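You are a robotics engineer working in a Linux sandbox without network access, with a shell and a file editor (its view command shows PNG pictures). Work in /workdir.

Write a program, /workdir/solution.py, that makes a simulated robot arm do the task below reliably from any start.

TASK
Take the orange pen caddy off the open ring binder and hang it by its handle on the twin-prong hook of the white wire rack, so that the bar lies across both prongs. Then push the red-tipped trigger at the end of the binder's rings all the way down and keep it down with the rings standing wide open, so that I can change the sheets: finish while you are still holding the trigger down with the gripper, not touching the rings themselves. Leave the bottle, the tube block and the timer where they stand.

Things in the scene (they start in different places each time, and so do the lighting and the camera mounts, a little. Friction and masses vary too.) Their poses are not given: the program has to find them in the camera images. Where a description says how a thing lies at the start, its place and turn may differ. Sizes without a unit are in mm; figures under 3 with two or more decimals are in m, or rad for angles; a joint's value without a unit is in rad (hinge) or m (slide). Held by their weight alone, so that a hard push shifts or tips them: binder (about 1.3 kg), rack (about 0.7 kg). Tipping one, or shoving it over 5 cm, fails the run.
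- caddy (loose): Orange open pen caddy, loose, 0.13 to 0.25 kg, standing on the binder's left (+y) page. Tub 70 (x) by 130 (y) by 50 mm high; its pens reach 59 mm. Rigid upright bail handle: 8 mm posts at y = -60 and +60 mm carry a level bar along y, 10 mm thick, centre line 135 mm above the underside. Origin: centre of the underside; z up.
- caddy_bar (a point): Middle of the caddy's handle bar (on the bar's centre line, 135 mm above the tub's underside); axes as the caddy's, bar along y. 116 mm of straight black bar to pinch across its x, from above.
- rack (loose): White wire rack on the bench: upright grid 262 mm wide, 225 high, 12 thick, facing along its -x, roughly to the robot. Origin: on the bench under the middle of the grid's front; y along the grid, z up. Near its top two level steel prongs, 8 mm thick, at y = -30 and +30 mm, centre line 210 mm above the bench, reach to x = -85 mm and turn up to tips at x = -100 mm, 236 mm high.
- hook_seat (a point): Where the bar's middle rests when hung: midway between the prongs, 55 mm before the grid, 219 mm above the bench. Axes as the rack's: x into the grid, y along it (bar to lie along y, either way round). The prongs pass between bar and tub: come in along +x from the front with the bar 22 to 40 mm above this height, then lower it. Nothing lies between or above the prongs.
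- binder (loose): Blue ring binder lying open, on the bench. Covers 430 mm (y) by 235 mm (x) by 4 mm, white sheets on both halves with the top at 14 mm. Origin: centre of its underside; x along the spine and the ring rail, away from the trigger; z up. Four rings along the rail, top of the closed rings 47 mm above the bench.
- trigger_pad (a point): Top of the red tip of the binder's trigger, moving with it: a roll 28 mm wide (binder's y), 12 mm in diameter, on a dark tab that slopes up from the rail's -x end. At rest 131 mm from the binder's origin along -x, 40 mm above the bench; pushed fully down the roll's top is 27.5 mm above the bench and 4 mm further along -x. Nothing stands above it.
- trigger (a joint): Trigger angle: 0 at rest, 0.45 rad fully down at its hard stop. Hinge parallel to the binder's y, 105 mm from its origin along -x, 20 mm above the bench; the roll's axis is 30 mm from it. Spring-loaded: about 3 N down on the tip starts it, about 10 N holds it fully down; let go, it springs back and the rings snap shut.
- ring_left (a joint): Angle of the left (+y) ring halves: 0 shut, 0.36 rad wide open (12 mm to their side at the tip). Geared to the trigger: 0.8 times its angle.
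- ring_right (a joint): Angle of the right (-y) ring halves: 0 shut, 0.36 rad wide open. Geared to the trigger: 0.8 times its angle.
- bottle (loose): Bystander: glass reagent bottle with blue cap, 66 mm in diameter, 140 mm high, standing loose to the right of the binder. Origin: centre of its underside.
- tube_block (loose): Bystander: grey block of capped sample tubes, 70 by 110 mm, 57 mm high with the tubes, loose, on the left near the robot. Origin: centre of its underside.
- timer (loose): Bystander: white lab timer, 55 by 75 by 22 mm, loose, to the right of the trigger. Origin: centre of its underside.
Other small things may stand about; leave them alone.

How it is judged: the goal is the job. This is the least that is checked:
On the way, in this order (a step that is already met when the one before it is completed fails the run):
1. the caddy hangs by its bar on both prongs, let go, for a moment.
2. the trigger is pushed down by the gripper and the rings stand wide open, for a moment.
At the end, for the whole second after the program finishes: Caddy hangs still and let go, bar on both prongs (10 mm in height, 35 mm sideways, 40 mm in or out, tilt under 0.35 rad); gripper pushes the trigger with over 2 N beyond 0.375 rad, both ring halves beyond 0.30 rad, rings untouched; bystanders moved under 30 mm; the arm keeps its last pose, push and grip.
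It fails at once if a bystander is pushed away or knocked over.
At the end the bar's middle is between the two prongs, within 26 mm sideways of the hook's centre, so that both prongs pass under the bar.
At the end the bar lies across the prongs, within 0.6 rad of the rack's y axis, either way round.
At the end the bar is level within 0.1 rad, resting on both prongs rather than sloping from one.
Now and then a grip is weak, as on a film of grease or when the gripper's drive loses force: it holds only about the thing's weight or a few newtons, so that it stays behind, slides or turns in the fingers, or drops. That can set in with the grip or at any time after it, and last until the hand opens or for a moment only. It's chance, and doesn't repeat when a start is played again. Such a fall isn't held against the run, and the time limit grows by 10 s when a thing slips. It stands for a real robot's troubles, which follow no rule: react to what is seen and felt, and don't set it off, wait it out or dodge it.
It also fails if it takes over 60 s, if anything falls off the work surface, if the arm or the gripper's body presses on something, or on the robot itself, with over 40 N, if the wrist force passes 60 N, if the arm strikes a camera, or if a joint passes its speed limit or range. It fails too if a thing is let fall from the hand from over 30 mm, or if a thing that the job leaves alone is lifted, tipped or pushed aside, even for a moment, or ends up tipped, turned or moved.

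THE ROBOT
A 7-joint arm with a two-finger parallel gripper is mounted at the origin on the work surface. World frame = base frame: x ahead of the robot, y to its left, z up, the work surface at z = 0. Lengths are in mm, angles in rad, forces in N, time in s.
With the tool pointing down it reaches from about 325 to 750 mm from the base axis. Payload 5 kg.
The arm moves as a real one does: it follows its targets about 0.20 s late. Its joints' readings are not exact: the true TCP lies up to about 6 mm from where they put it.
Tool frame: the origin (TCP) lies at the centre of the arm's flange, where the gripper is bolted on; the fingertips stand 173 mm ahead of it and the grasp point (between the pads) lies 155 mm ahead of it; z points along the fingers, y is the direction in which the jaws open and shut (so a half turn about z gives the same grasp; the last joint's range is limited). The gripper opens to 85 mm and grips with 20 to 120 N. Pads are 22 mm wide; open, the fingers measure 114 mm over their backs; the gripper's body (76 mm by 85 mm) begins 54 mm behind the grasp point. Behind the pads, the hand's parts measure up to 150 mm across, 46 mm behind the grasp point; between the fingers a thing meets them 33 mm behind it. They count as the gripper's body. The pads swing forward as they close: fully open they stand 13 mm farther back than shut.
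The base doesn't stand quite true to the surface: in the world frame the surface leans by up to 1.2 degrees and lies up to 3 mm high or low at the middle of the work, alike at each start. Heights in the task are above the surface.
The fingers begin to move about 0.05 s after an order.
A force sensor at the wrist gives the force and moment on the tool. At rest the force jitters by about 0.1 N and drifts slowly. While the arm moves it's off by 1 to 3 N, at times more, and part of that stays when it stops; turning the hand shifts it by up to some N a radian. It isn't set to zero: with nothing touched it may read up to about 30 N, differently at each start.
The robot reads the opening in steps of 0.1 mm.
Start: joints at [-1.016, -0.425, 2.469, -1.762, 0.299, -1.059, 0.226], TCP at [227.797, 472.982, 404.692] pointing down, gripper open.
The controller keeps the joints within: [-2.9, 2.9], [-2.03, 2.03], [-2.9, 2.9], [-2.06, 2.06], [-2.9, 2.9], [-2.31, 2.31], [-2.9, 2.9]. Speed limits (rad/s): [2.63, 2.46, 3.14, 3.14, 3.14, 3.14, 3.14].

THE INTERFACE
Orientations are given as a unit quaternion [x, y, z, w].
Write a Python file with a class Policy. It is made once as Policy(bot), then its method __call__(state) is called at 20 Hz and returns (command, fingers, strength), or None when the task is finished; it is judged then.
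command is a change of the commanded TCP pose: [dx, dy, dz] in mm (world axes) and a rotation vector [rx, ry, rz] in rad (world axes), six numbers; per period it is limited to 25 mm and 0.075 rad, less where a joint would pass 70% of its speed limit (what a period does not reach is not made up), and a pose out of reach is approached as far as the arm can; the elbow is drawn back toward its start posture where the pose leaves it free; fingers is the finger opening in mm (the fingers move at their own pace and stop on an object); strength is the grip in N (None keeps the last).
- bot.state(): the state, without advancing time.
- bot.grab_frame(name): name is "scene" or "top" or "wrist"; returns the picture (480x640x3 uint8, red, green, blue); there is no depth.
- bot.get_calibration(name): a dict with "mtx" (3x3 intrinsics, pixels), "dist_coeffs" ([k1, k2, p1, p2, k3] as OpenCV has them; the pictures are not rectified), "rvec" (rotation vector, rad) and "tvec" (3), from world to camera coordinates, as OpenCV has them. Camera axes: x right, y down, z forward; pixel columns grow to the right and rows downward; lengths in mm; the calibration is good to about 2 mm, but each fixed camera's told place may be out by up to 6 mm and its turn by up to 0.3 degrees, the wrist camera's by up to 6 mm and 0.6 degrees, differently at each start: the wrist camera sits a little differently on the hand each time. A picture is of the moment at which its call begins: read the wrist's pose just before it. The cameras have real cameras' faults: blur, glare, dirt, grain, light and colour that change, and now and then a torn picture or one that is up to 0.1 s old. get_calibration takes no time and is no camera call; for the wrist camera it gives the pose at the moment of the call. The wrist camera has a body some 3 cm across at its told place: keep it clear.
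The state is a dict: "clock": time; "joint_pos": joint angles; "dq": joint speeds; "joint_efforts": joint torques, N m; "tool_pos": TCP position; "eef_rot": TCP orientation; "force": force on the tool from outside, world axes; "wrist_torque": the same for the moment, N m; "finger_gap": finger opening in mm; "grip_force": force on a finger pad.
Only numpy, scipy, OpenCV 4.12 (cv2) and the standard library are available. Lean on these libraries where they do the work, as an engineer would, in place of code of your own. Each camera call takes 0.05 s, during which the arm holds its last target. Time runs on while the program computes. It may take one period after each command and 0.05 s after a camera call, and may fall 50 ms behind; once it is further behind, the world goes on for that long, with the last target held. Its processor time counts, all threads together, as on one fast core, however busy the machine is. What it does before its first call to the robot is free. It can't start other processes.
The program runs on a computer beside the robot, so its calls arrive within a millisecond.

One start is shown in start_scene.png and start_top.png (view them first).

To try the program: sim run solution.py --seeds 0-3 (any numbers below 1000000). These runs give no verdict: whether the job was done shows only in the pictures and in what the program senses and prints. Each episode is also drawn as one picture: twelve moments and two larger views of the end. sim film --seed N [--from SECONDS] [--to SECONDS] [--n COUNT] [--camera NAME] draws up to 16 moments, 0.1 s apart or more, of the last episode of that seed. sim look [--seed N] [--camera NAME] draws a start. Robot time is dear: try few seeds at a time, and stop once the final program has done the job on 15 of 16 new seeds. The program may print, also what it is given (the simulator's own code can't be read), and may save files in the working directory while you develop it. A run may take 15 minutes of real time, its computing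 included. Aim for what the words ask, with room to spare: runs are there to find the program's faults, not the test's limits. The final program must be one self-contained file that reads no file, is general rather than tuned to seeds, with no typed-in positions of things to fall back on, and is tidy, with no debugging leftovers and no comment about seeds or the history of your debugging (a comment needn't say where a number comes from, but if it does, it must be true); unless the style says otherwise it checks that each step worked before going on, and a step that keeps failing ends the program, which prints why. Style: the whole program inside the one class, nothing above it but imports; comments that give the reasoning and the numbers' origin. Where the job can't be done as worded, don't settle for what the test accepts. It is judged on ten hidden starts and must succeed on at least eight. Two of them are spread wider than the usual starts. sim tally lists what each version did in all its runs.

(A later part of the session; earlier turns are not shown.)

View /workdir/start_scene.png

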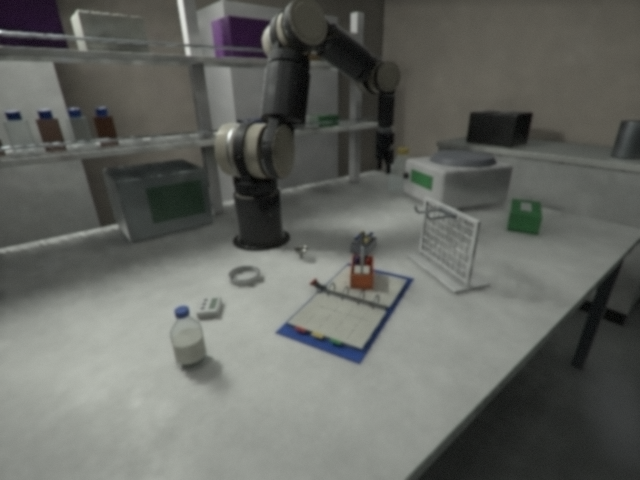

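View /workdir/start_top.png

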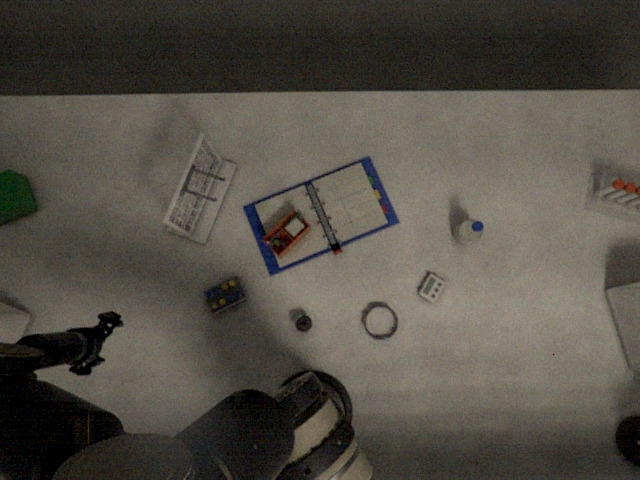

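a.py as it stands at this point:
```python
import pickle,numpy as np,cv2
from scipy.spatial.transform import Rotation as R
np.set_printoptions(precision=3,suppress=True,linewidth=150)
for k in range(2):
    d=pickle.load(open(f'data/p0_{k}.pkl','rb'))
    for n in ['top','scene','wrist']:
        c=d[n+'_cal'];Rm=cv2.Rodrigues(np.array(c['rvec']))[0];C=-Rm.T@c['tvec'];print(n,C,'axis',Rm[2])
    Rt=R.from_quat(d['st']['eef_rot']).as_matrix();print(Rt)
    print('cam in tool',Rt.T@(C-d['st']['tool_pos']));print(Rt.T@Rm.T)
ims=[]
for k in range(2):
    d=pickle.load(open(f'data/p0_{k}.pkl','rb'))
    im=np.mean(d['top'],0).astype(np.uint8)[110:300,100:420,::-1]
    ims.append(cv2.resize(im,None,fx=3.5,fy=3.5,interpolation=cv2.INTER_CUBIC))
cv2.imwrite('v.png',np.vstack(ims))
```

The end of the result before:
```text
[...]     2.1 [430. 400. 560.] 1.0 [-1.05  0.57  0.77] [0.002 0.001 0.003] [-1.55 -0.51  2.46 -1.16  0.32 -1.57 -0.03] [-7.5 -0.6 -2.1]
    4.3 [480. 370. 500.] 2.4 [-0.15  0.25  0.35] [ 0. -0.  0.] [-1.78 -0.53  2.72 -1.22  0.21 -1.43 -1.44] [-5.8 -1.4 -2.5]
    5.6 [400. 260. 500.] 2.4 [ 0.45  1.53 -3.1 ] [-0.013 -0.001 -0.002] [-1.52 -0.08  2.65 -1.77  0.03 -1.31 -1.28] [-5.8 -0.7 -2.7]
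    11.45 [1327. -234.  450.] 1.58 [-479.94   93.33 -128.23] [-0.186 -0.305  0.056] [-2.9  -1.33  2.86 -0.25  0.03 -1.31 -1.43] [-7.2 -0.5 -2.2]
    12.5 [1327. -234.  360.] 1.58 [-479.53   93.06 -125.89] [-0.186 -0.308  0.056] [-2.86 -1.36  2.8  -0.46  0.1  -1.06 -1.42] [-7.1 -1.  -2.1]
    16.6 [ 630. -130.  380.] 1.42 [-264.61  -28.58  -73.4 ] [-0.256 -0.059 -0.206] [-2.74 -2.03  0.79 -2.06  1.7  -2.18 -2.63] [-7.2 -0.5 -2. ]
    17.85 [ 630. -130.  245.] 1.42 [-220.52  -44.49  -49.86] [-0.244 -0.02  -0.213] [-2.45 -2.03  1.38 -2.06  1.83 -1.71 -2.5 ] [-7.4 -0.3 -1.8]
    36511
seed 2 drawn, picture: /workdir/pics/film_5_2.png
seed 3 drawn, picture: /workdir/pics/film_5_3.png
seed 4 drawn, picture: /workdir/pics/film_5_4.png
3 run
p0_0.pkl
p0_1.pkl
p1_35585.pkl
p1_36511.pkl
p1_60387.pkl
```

```bash
cd /workdir; cat > sheet.py <<'E'
import pickle,numpy as np,cv2,sys
sh,log=pickle.load(open(sys.argv[1],'rb'))[:2]
idx=[int(i) for i in sys.argv[2].split(',')]
ims=[]
for i in idx:
    im=sh[i]['im'][:,:,::-1].copy();cv2.putText(im,f"{i} {sh[i]['tag']}",(5,15),0,.5,(0,255,255));ims.append(im)
while len(ims)%3: ims.append(0*ims[0])
cv2.imwrite(sys.argv[3],np.vstack([np.hstack(ims[i:i+3]) for i in range(0,len(ims),3)]))
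E
python3 sheet.py data/p1_60387.pkl 0,4,5,6,7,8,9,10,12 v1.png;python3 sheet.py data/p1_35585.pkl 0,4,5,6,7,8,9,10,12 v2.png;python3 sheet.py data/p1_36511.pkl 0,3,4,5,6,8 v3.png
```

View /workdir/v1.png

View /workdir/v2.png

View /workdir/v3.png

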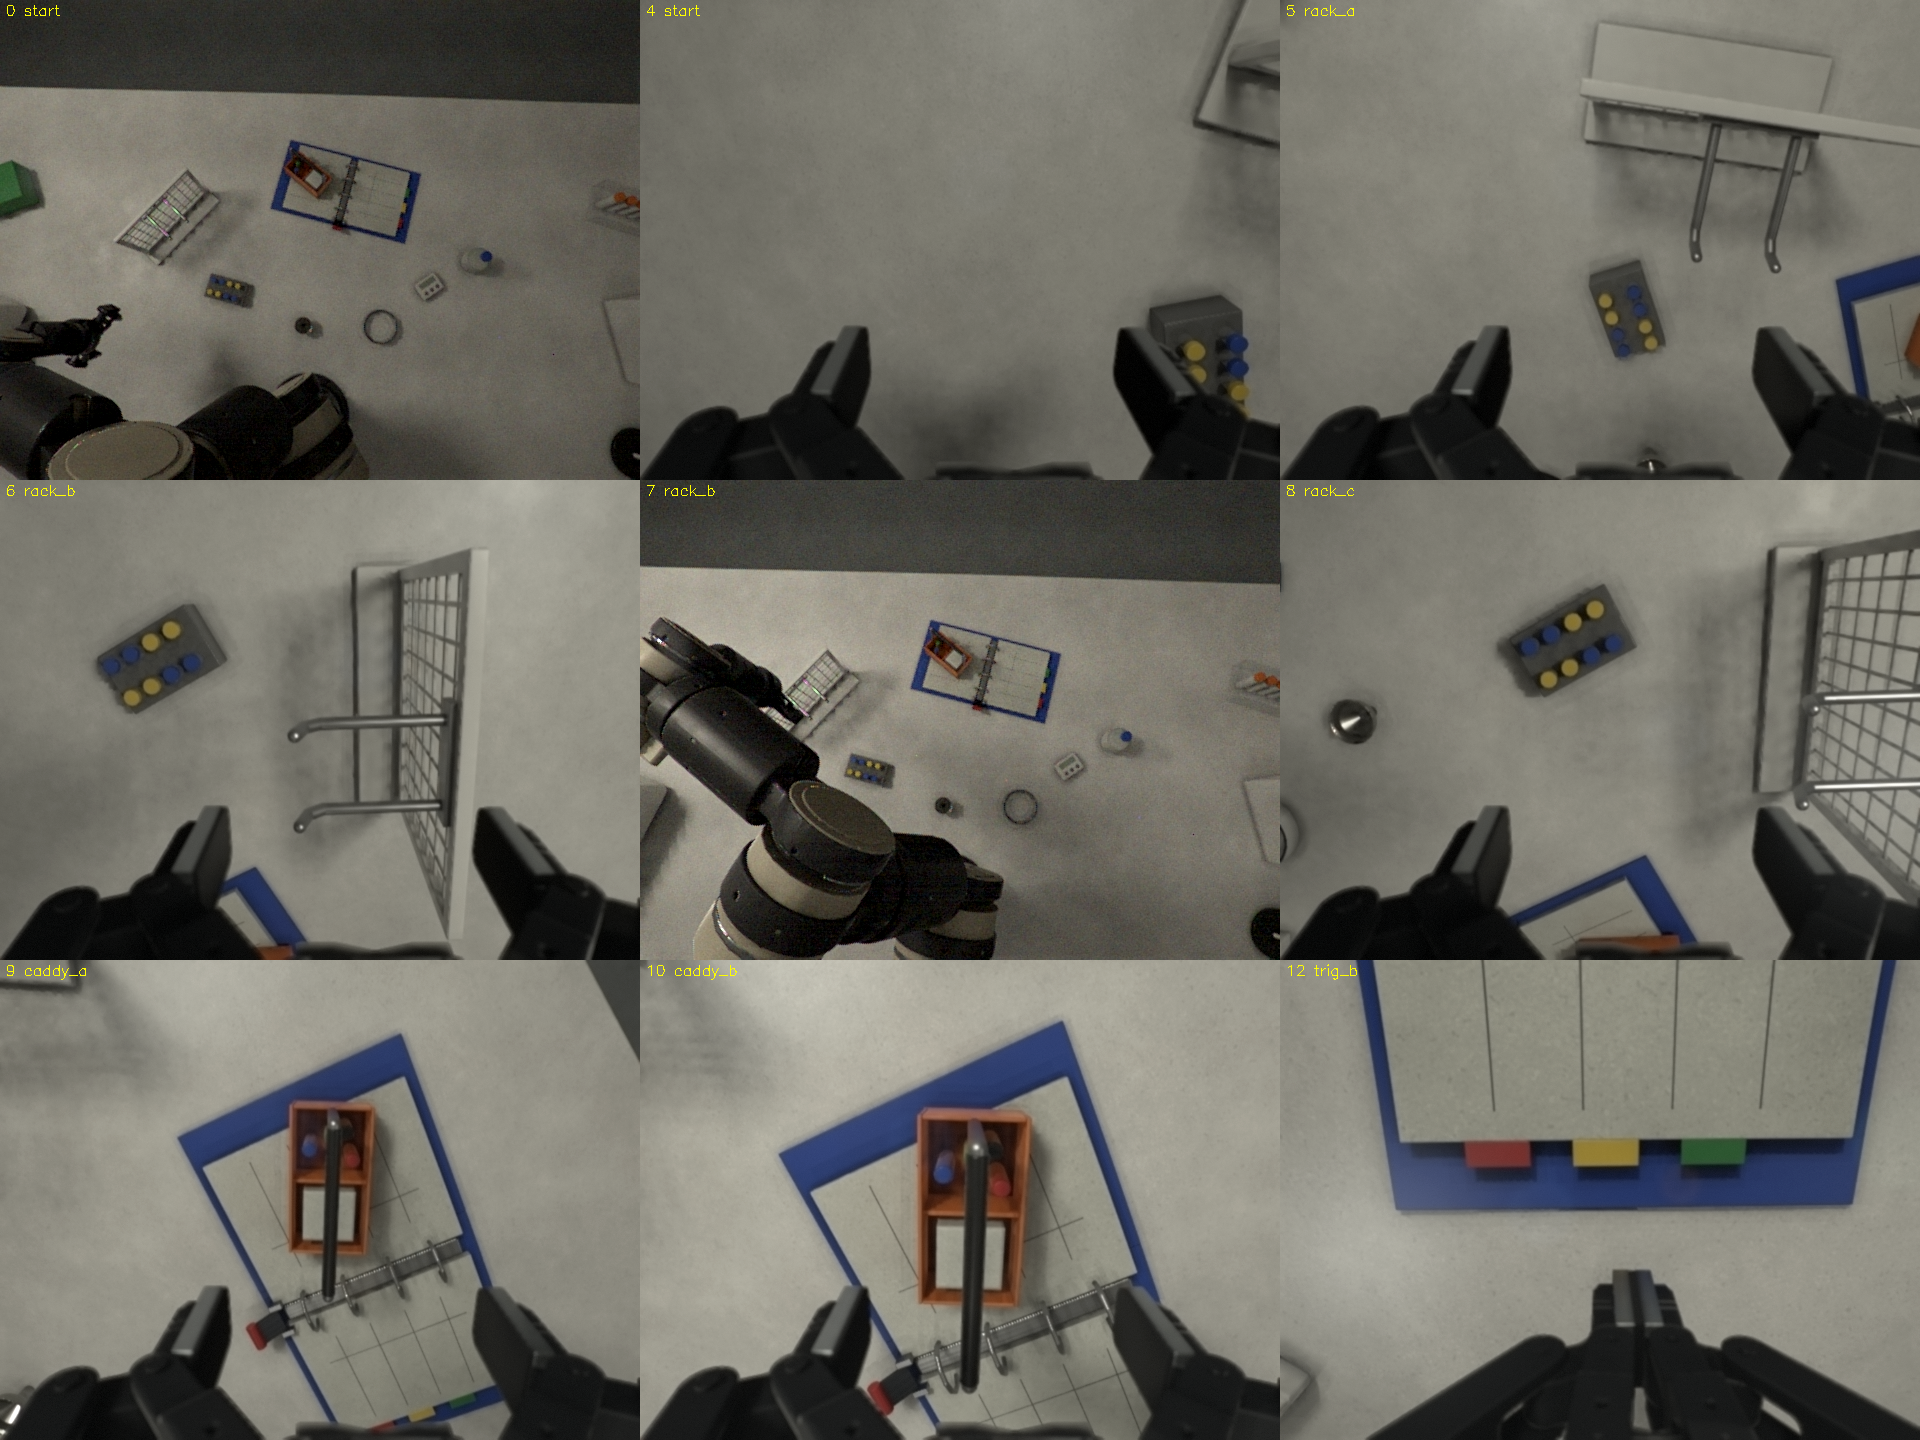

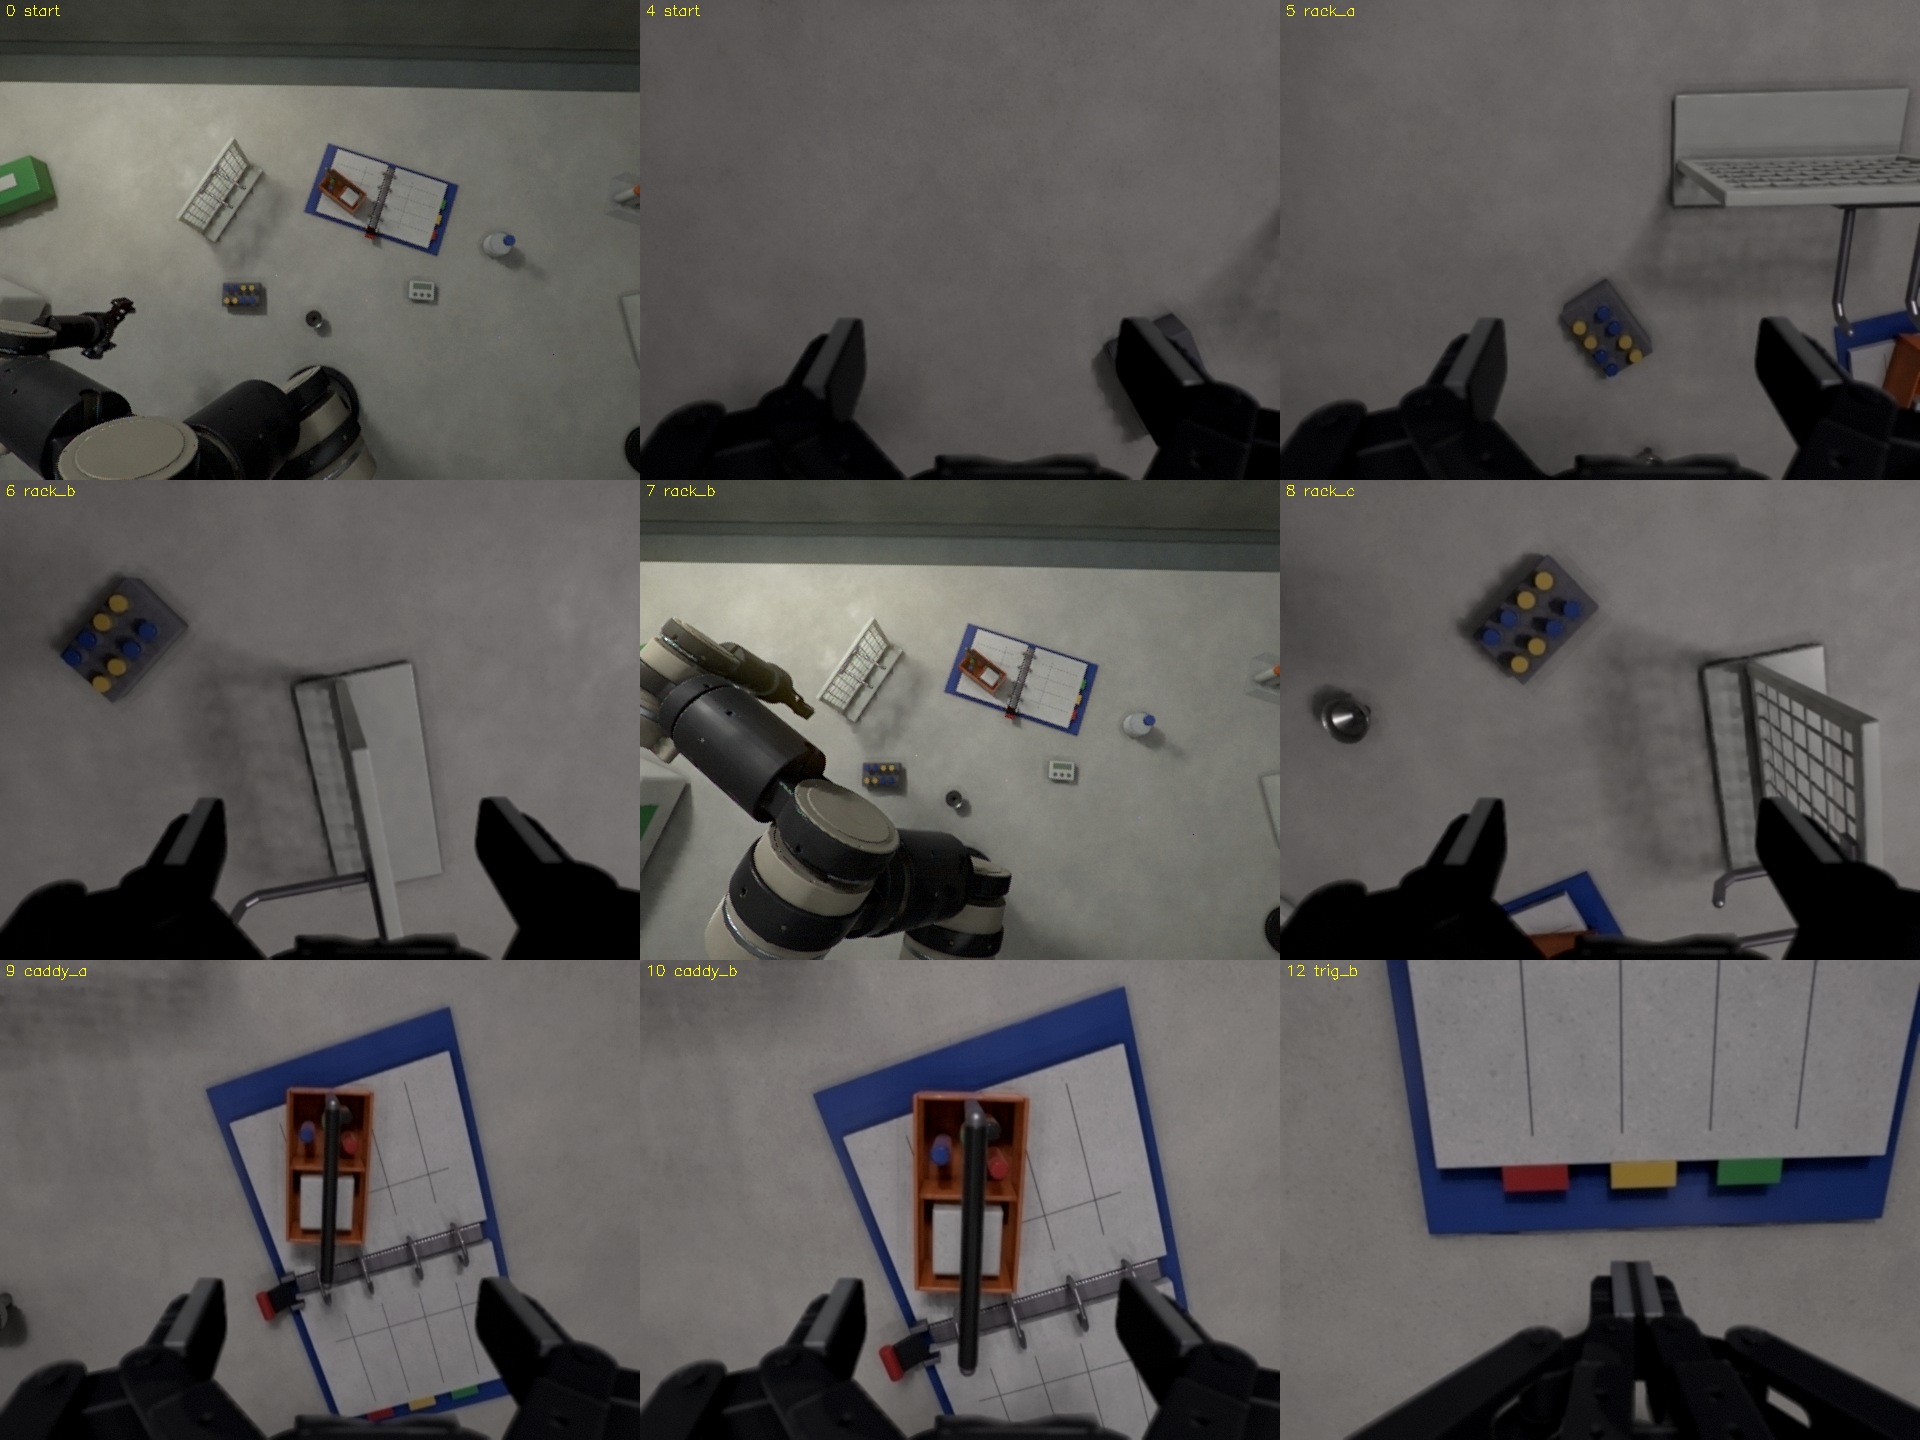

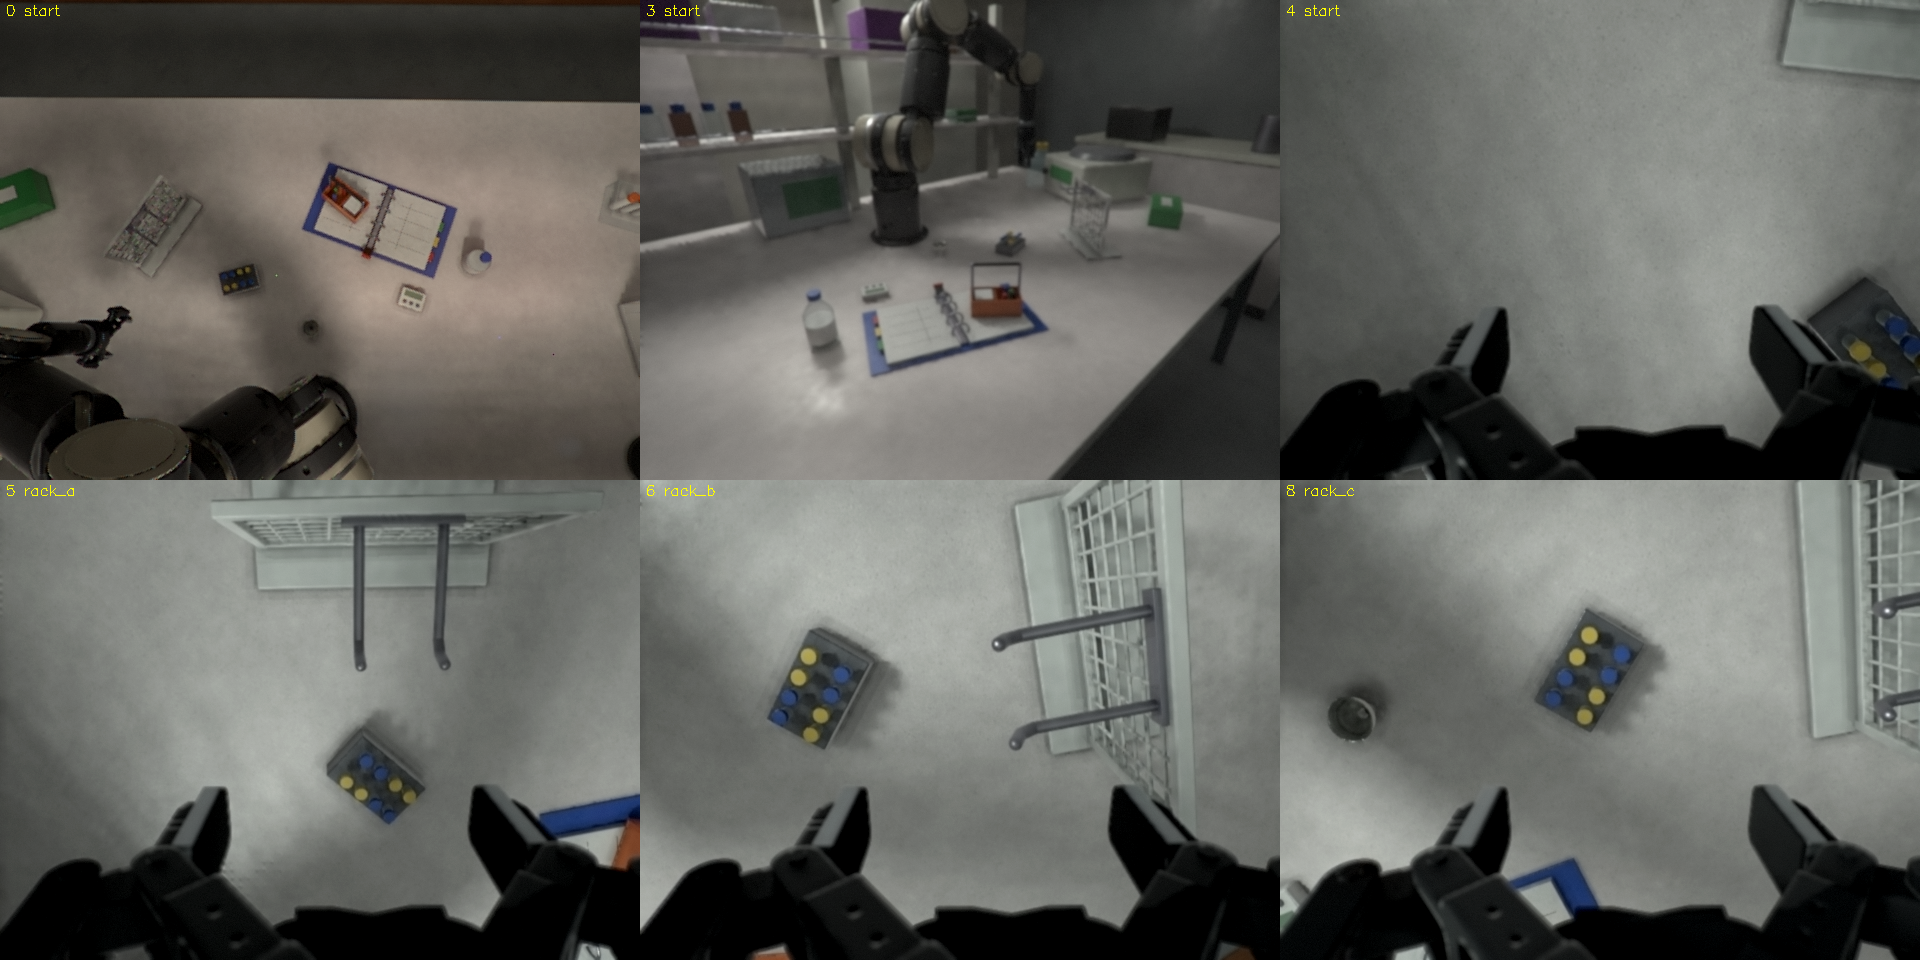

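```bash
cd /workdir; cat > u.py <<'E'
import pickle,numpy as np,cv2,glob
from scipy.spatial.transform import Rotation as R
np.set_printoptions(precision=2,suppress=True,linewidth=170)
def back(cal,uv,z):
    Rm=cv2.Rodrigues(np.array(cal['rvec']))[0];C=-Rm.T@cal['tvec']
    n=cv2.undistortPoints(np.float64(uv).reshape(-1,1,2),cal['mtx'],cal['dist_coeffs'])[:,0]
    d=np.c_[n,np.ones(len(n))]@Rm
    return C+d*((z-C[2])/d[:,2])[:,None]
def proj(cal,P): return cv2.projectPoints(np.float64(P).reshape(-1,1,3),np.array(cal['rvec']),np.array(cal['tvec']),cal['mtx'],cal['dist_coeffs'])[0][:,0]
E
cat > a.py <<'E'
from u import *
for f in ['60387','35585','36511']:
    sh,log=pickle.load(open(f'data/p1_{f}.pkl','rb'))
    s=sh[5];c=s['cal'];Rm=cv2.Rodrigues(np.array(c['rvec']))[0];C=-Rm.T@c['tvec']
    Rt=R.from_quat(s['st']['eef_rot']).as_matrix();print(Rt.T@(C-s['st']['tool_pos']),c['mtx'].ravel(),c['dist_coeffs'])
sh,log=pickle.load(open(f'data/p1_60387.pkl','rb'))
c=sh[5]['cal']
tips=back(c,[[417,258],[496,268]],236);print(tips,np.linalg.norm(tips[0]-tips[1]))
c2=sh[6]['cal'];print(back(c2,[[294,256],[300,347]],236))
rail=back(c,[[301,95],[639,147]],225);d=rail[0]-rail[1];d/=np.linalg.norm(d);ex=np.array([d[1],-d[0],0]);o=tips.mean(0)+100*ex;o[2]=0
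M=np.array([ex,d,[0,0,1]]);print(o,np.degrees(np.arctan2(ex[1],ex[0])))
print((rail-o)@M.T,(back(c,[[301,80]],225)-o)@M.T)
print((back(c,[[319,23],[551,58],[304,140],[522,171]],6)-o)@M.T)
print((back(c2,[[355,88]],6)-o)@M.T)
print((back(c2,[[443,218],[443,345],[460,220]],218)-o)@M.T)
cv2.imwrite('v.png',np.vstack([np.hstack([cv2.resize(pickle.load(open(f'data/p1_{f}.pkl','rb'))[0][i]['im'][y:y+120,x:x+w,::-1],None,fx=3,fy=3,interpolation=cv2.INTER_CUBIC) for i,x,y,w in [(6,160,290,400),(12,260,290,160)]]) for f in ['60387','35585','36511']]))
for l in log[:60:2]: print(round(l['clock'],2),l['tool_pos'],l.get('cmd'),l['force'])
for l in log[-26:]: print(round(l['clock'],2),l['finger_gap'],l['grip_force'])
E
python3 a.py
```

View /workdir/v.png

```text
[ 76.86 -10.49  30.48] [431.31   0.   319.5    0.   433.87 239.5    0.     0.     1.  ] [-0.07  0.06  0.    0.    0.  ]
[ 76.86 -10.49  30.48] [431.31   0.   319.5    0.   433.87 239.5    0.     0.     1.  ] [-0.07  0.06  0.    0.    0.  ]
[ 76.86 -10.49  30.48] [431.31   0.   319.5    0.   433.87 239.5    0.     0.     1.  ] [-0.07  0.06  0.    0.    0.  ]
[[464.26 344.8  236.  ]
 [509.87 306.41 236.  ]] 59.61987511187956
[[467.14 347.94 236.  ]
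 [512.61 309.85 236.  ]]
[552.1  401.57   0.  ] 49.430664553616836
[[  -0.78  127.98  225.  ]
 [  -0.78 -112.54  225.  ]] [[  8.74 129.22 225.  ]]
[[  81.9   127.94    6.  ]
 [  84.27 -139.75    6.  ]
 [ -47.12  127.86    6.  ]
 [ -45.32 -141.56    6.  ]]
[[-41.65 127.64   6.  ]]
[[ -6.03  44.5  218.  ]
 [ -1.25 -42.56 218.  ]
 [  4.45  42.92 218.  ]]
0.0 [227.73 473.   404.54] [228.54 472.71 405.16   1.12] [-0.26 -2.24 -9.13]
0.35 [227.73 473.03 404.56] [234.66 470.5  409.87   1.12] [-0.24 -2.45 -9.23]
0.45 [227.96 473.1  405.12] [245.97 466.42 418.56   1.11] [-0.59 -2.06 -9.48]
0.55 [231.83 471.79 408.48] [261.47 460.83 430.47   1.1 ] [-0.85 -1.93 -9.35]
0.65 [241.43 468.51 415.91] [280.17 454.08 444.84   1.09] [-1.33 -1.64 -9.54]
0.75 [255.91 463.36 427.01] [301.09 446.52 460.92   1.08] [-0.29 -2.52 -9.74]
0.85 [273.5  457.02 440.7 ] [323.25 438.53 477.95   1.06] [-0.57 -2.14 -9.21]
0.95 [293.31 449.93 456.2 ] [345.65 430.44 495.17   1.05] [-0.61 -2.12 -9.  ]
1.05 [314.75 442.18 472.95] [367.31 422.62 511.82   1.04] [-0.36 -2.6  -9.06]
1.15 [337.33 433.86 490.34] [387.25 415.43 527.14   1.03] [-0.33 -2.86 -8.23]
1.25 [359.39 425.55 507.15] [404.47 409.21 540.38   1.02] [-0.3  -2.69 -9.52]
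1.35 [380.49 417.37 522.82] [418.   404.33 550.77   1.01] [-0.73 -2.7  -9.67]
1.45 [398.95 410.27 536.31] [426.83 401.14 557.57   1.  ] [ 0.08 -2.43 -9.58]
1.55 [414.14 404.36 547.06] [430. 400. 560.   1.] [ 0.2  -2.42 -9.29]
1.65 [425.21 399.88 554.42] None [ 0.06 -2.62 -8.79]
1.75 [430.99 397.5  557.93] None [ 0.23 -3.15 -9.3 ]
1.85 [431.2  398.07 559.3 ] None [-0.19 -2.55 -9.51]
1.95 [429.89 399.53 560.33] None [-0.6  -2.22 -9.16]
2.05 [429.18 400.28 560.79] None [-0.05 -2.78 -9.06]
2.2 [428.77 400.89 560.66] [430.53 399.68 559.37   1.01] [-0.47 -2.56 -9.12]
2.3 [429.16 400.6  560.53] [432.03 398.78 557.57   1.06] [-0.37 -2.42 -8.97]
2.4 [429.88 400.14 559.98] [434.36 397.39 554.77   1.12] [-0.44 -2.58 -8.78]
2.5 [431.22 399.87 558.23] [437.39 395.57 551.13   1.21] [-0.38 -2.41 -9.26]
2.6 [433.17 398.74 555.59] [440.99 393.41 546.81   1.31] [-0.26 -2.46 -8.67]
2.7 [435.91 397.03 552.49] [445.03 390.98 541.97   1.42] [-0.45 -2.54 -8.91]
2.8 [439.27 394.91 548.7 ] [449.36 388.38 536.77   1.54] [-0.66 -2.28 -9.73]
2.9 [443.14 392.51 544.24] [453.86 385.68 531.36   1.67] [-0.74 -1.48 -9.35]
3.0 [447.36 389.92 539.28] [458.4  382.96 525.92   1.8 ] [-0.19 -2.4  -8.55]
3.1 [451.81 387.18 534.07] [462.84 380.3  520.6    1.92] [ 0.03 -1.76 -9.37]
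3.2 [456.34 384.28 529.02] [467.04 377.78 515.56   2.04] [-0.58 -2.15 -8.83]
11.65 85.05 0.0
11.7 85.05 0.0
11.8 85.05 0.0
11.85 79.38000000000001 0.0
11.9 72.828 0.0
11.95 65.77199999999999 0.0
12.0 58.59 0.0
12.05 51.156 0.0
12.1 43.47 0.0
12.15 35.658 0.0
12.2 27.720000000000002 0.0
12.25 19.656 0.0
12.3 11.844000000000001 0.0
12.35 4.284 0.0
12.4 0.126 0.0
12.45 0.0 0.0
12.5 0.0 0.0
12.55 0.0 0.0
12.6 0.0 0.0
12.65 0.0 0.0
12.7 0.0 0.0
12.75 0.0 0.0
12.8 0.0 0.0
12.85 0.0 0.0
12.9 0.0 0.0
12.95 0.0 0.0
```

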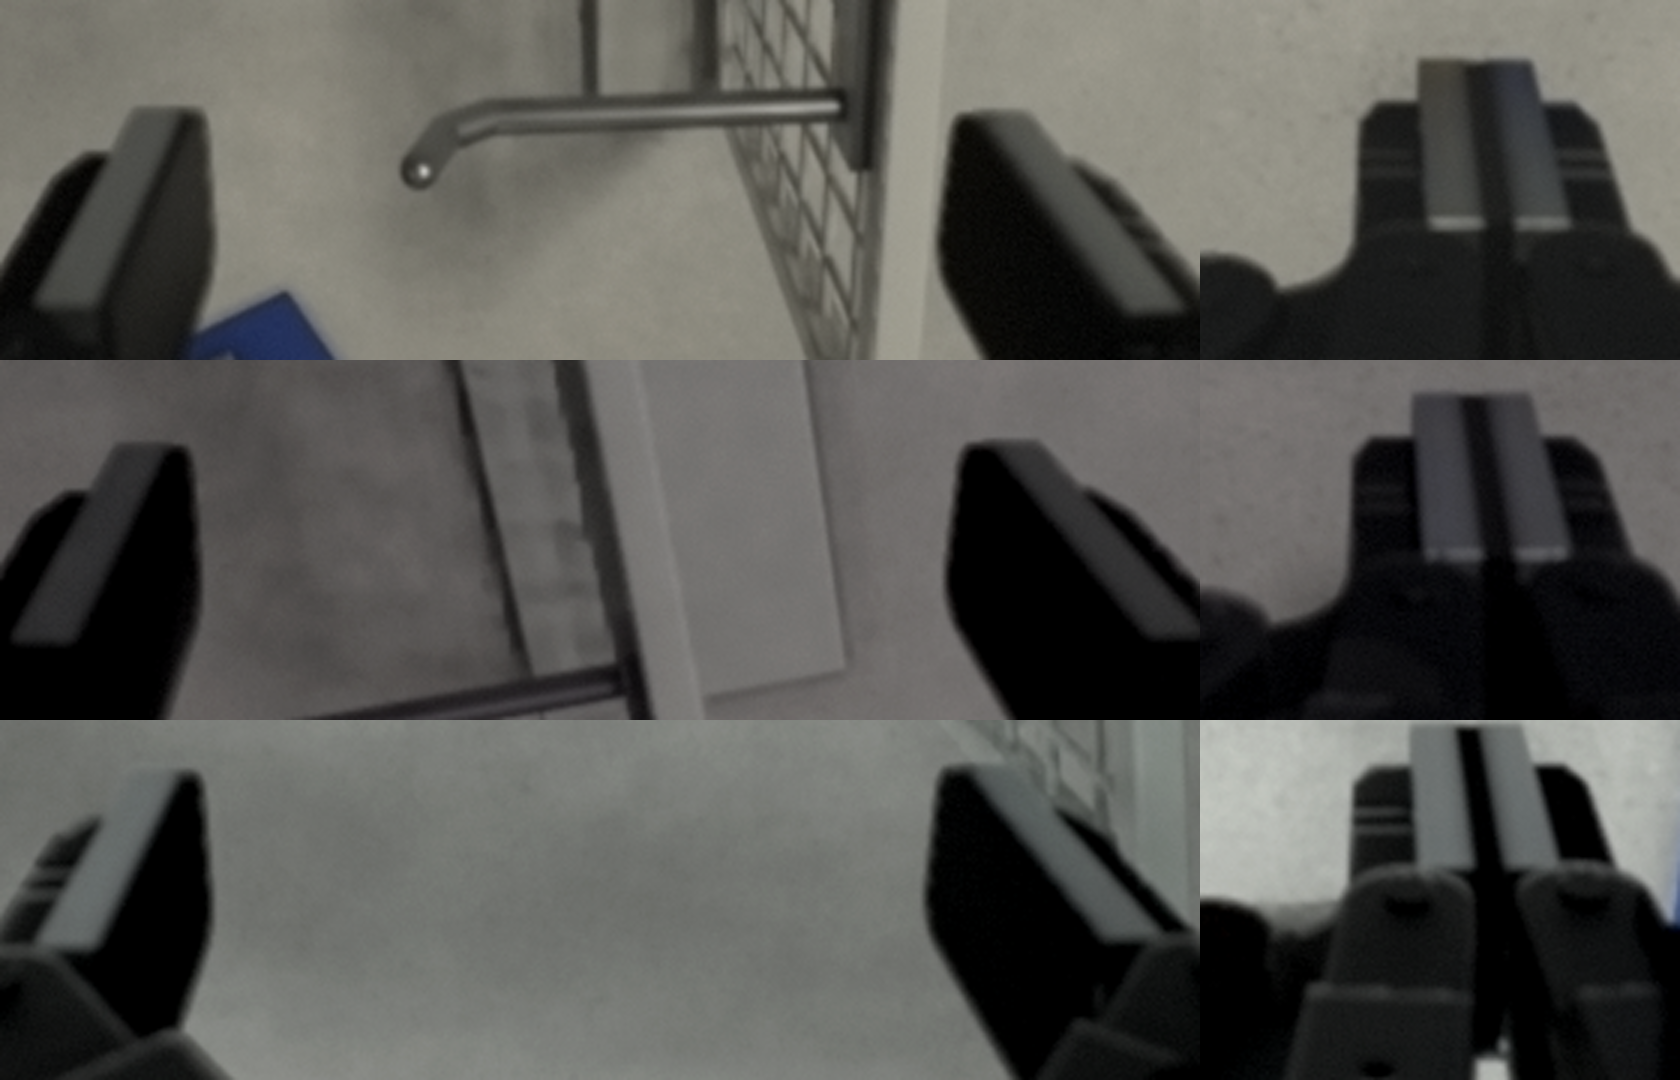

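```bash
cd /workdir; for s in $(seq 5 24); do sim look --seed $s --camera top; done | tail -1; cat > a.py <<'E'
from u import *
ims=[cv2.imread(f'pics/{f}')[100:340,70:530] for f in sorted((x for x in __import__('os').listdir('pics') if x.startswith('look')),key=lambda x:int(x[5:-4]))[5:]]
cv2.imwrite('v.png',np.vstack([np.hstack(ims[i:i+4]) for i in range(0,20,4)]))
sh,log=pickle.load(open(f'data/p1_60387.pkl','rb'))
sh2,log=pickle.load(open(f'data/p1_35585.pkl','rb'))
z=lambda im,x,y,w,h:cv2.resize(im[y:y+h,x:x+w,::-1],None,fx=4,fy=4,interpolation=cv2.INTER_CUBIC)
cv2.imwrite('v1.png',np.vstack([np.hstack([z(sh[6]['im'],280,200,220,160),z(sh[10]['im'],210,320,220,160)]),np.hstack([z(sh[10]['im'],230,130,220,160),z(sh2[8]['im'],420,320,220,160)])]))
E
python3 a.py
```

View /workdir/v.png

View /workdir/v1.png

```text
picture: /workdir/pics/look_25.png
```

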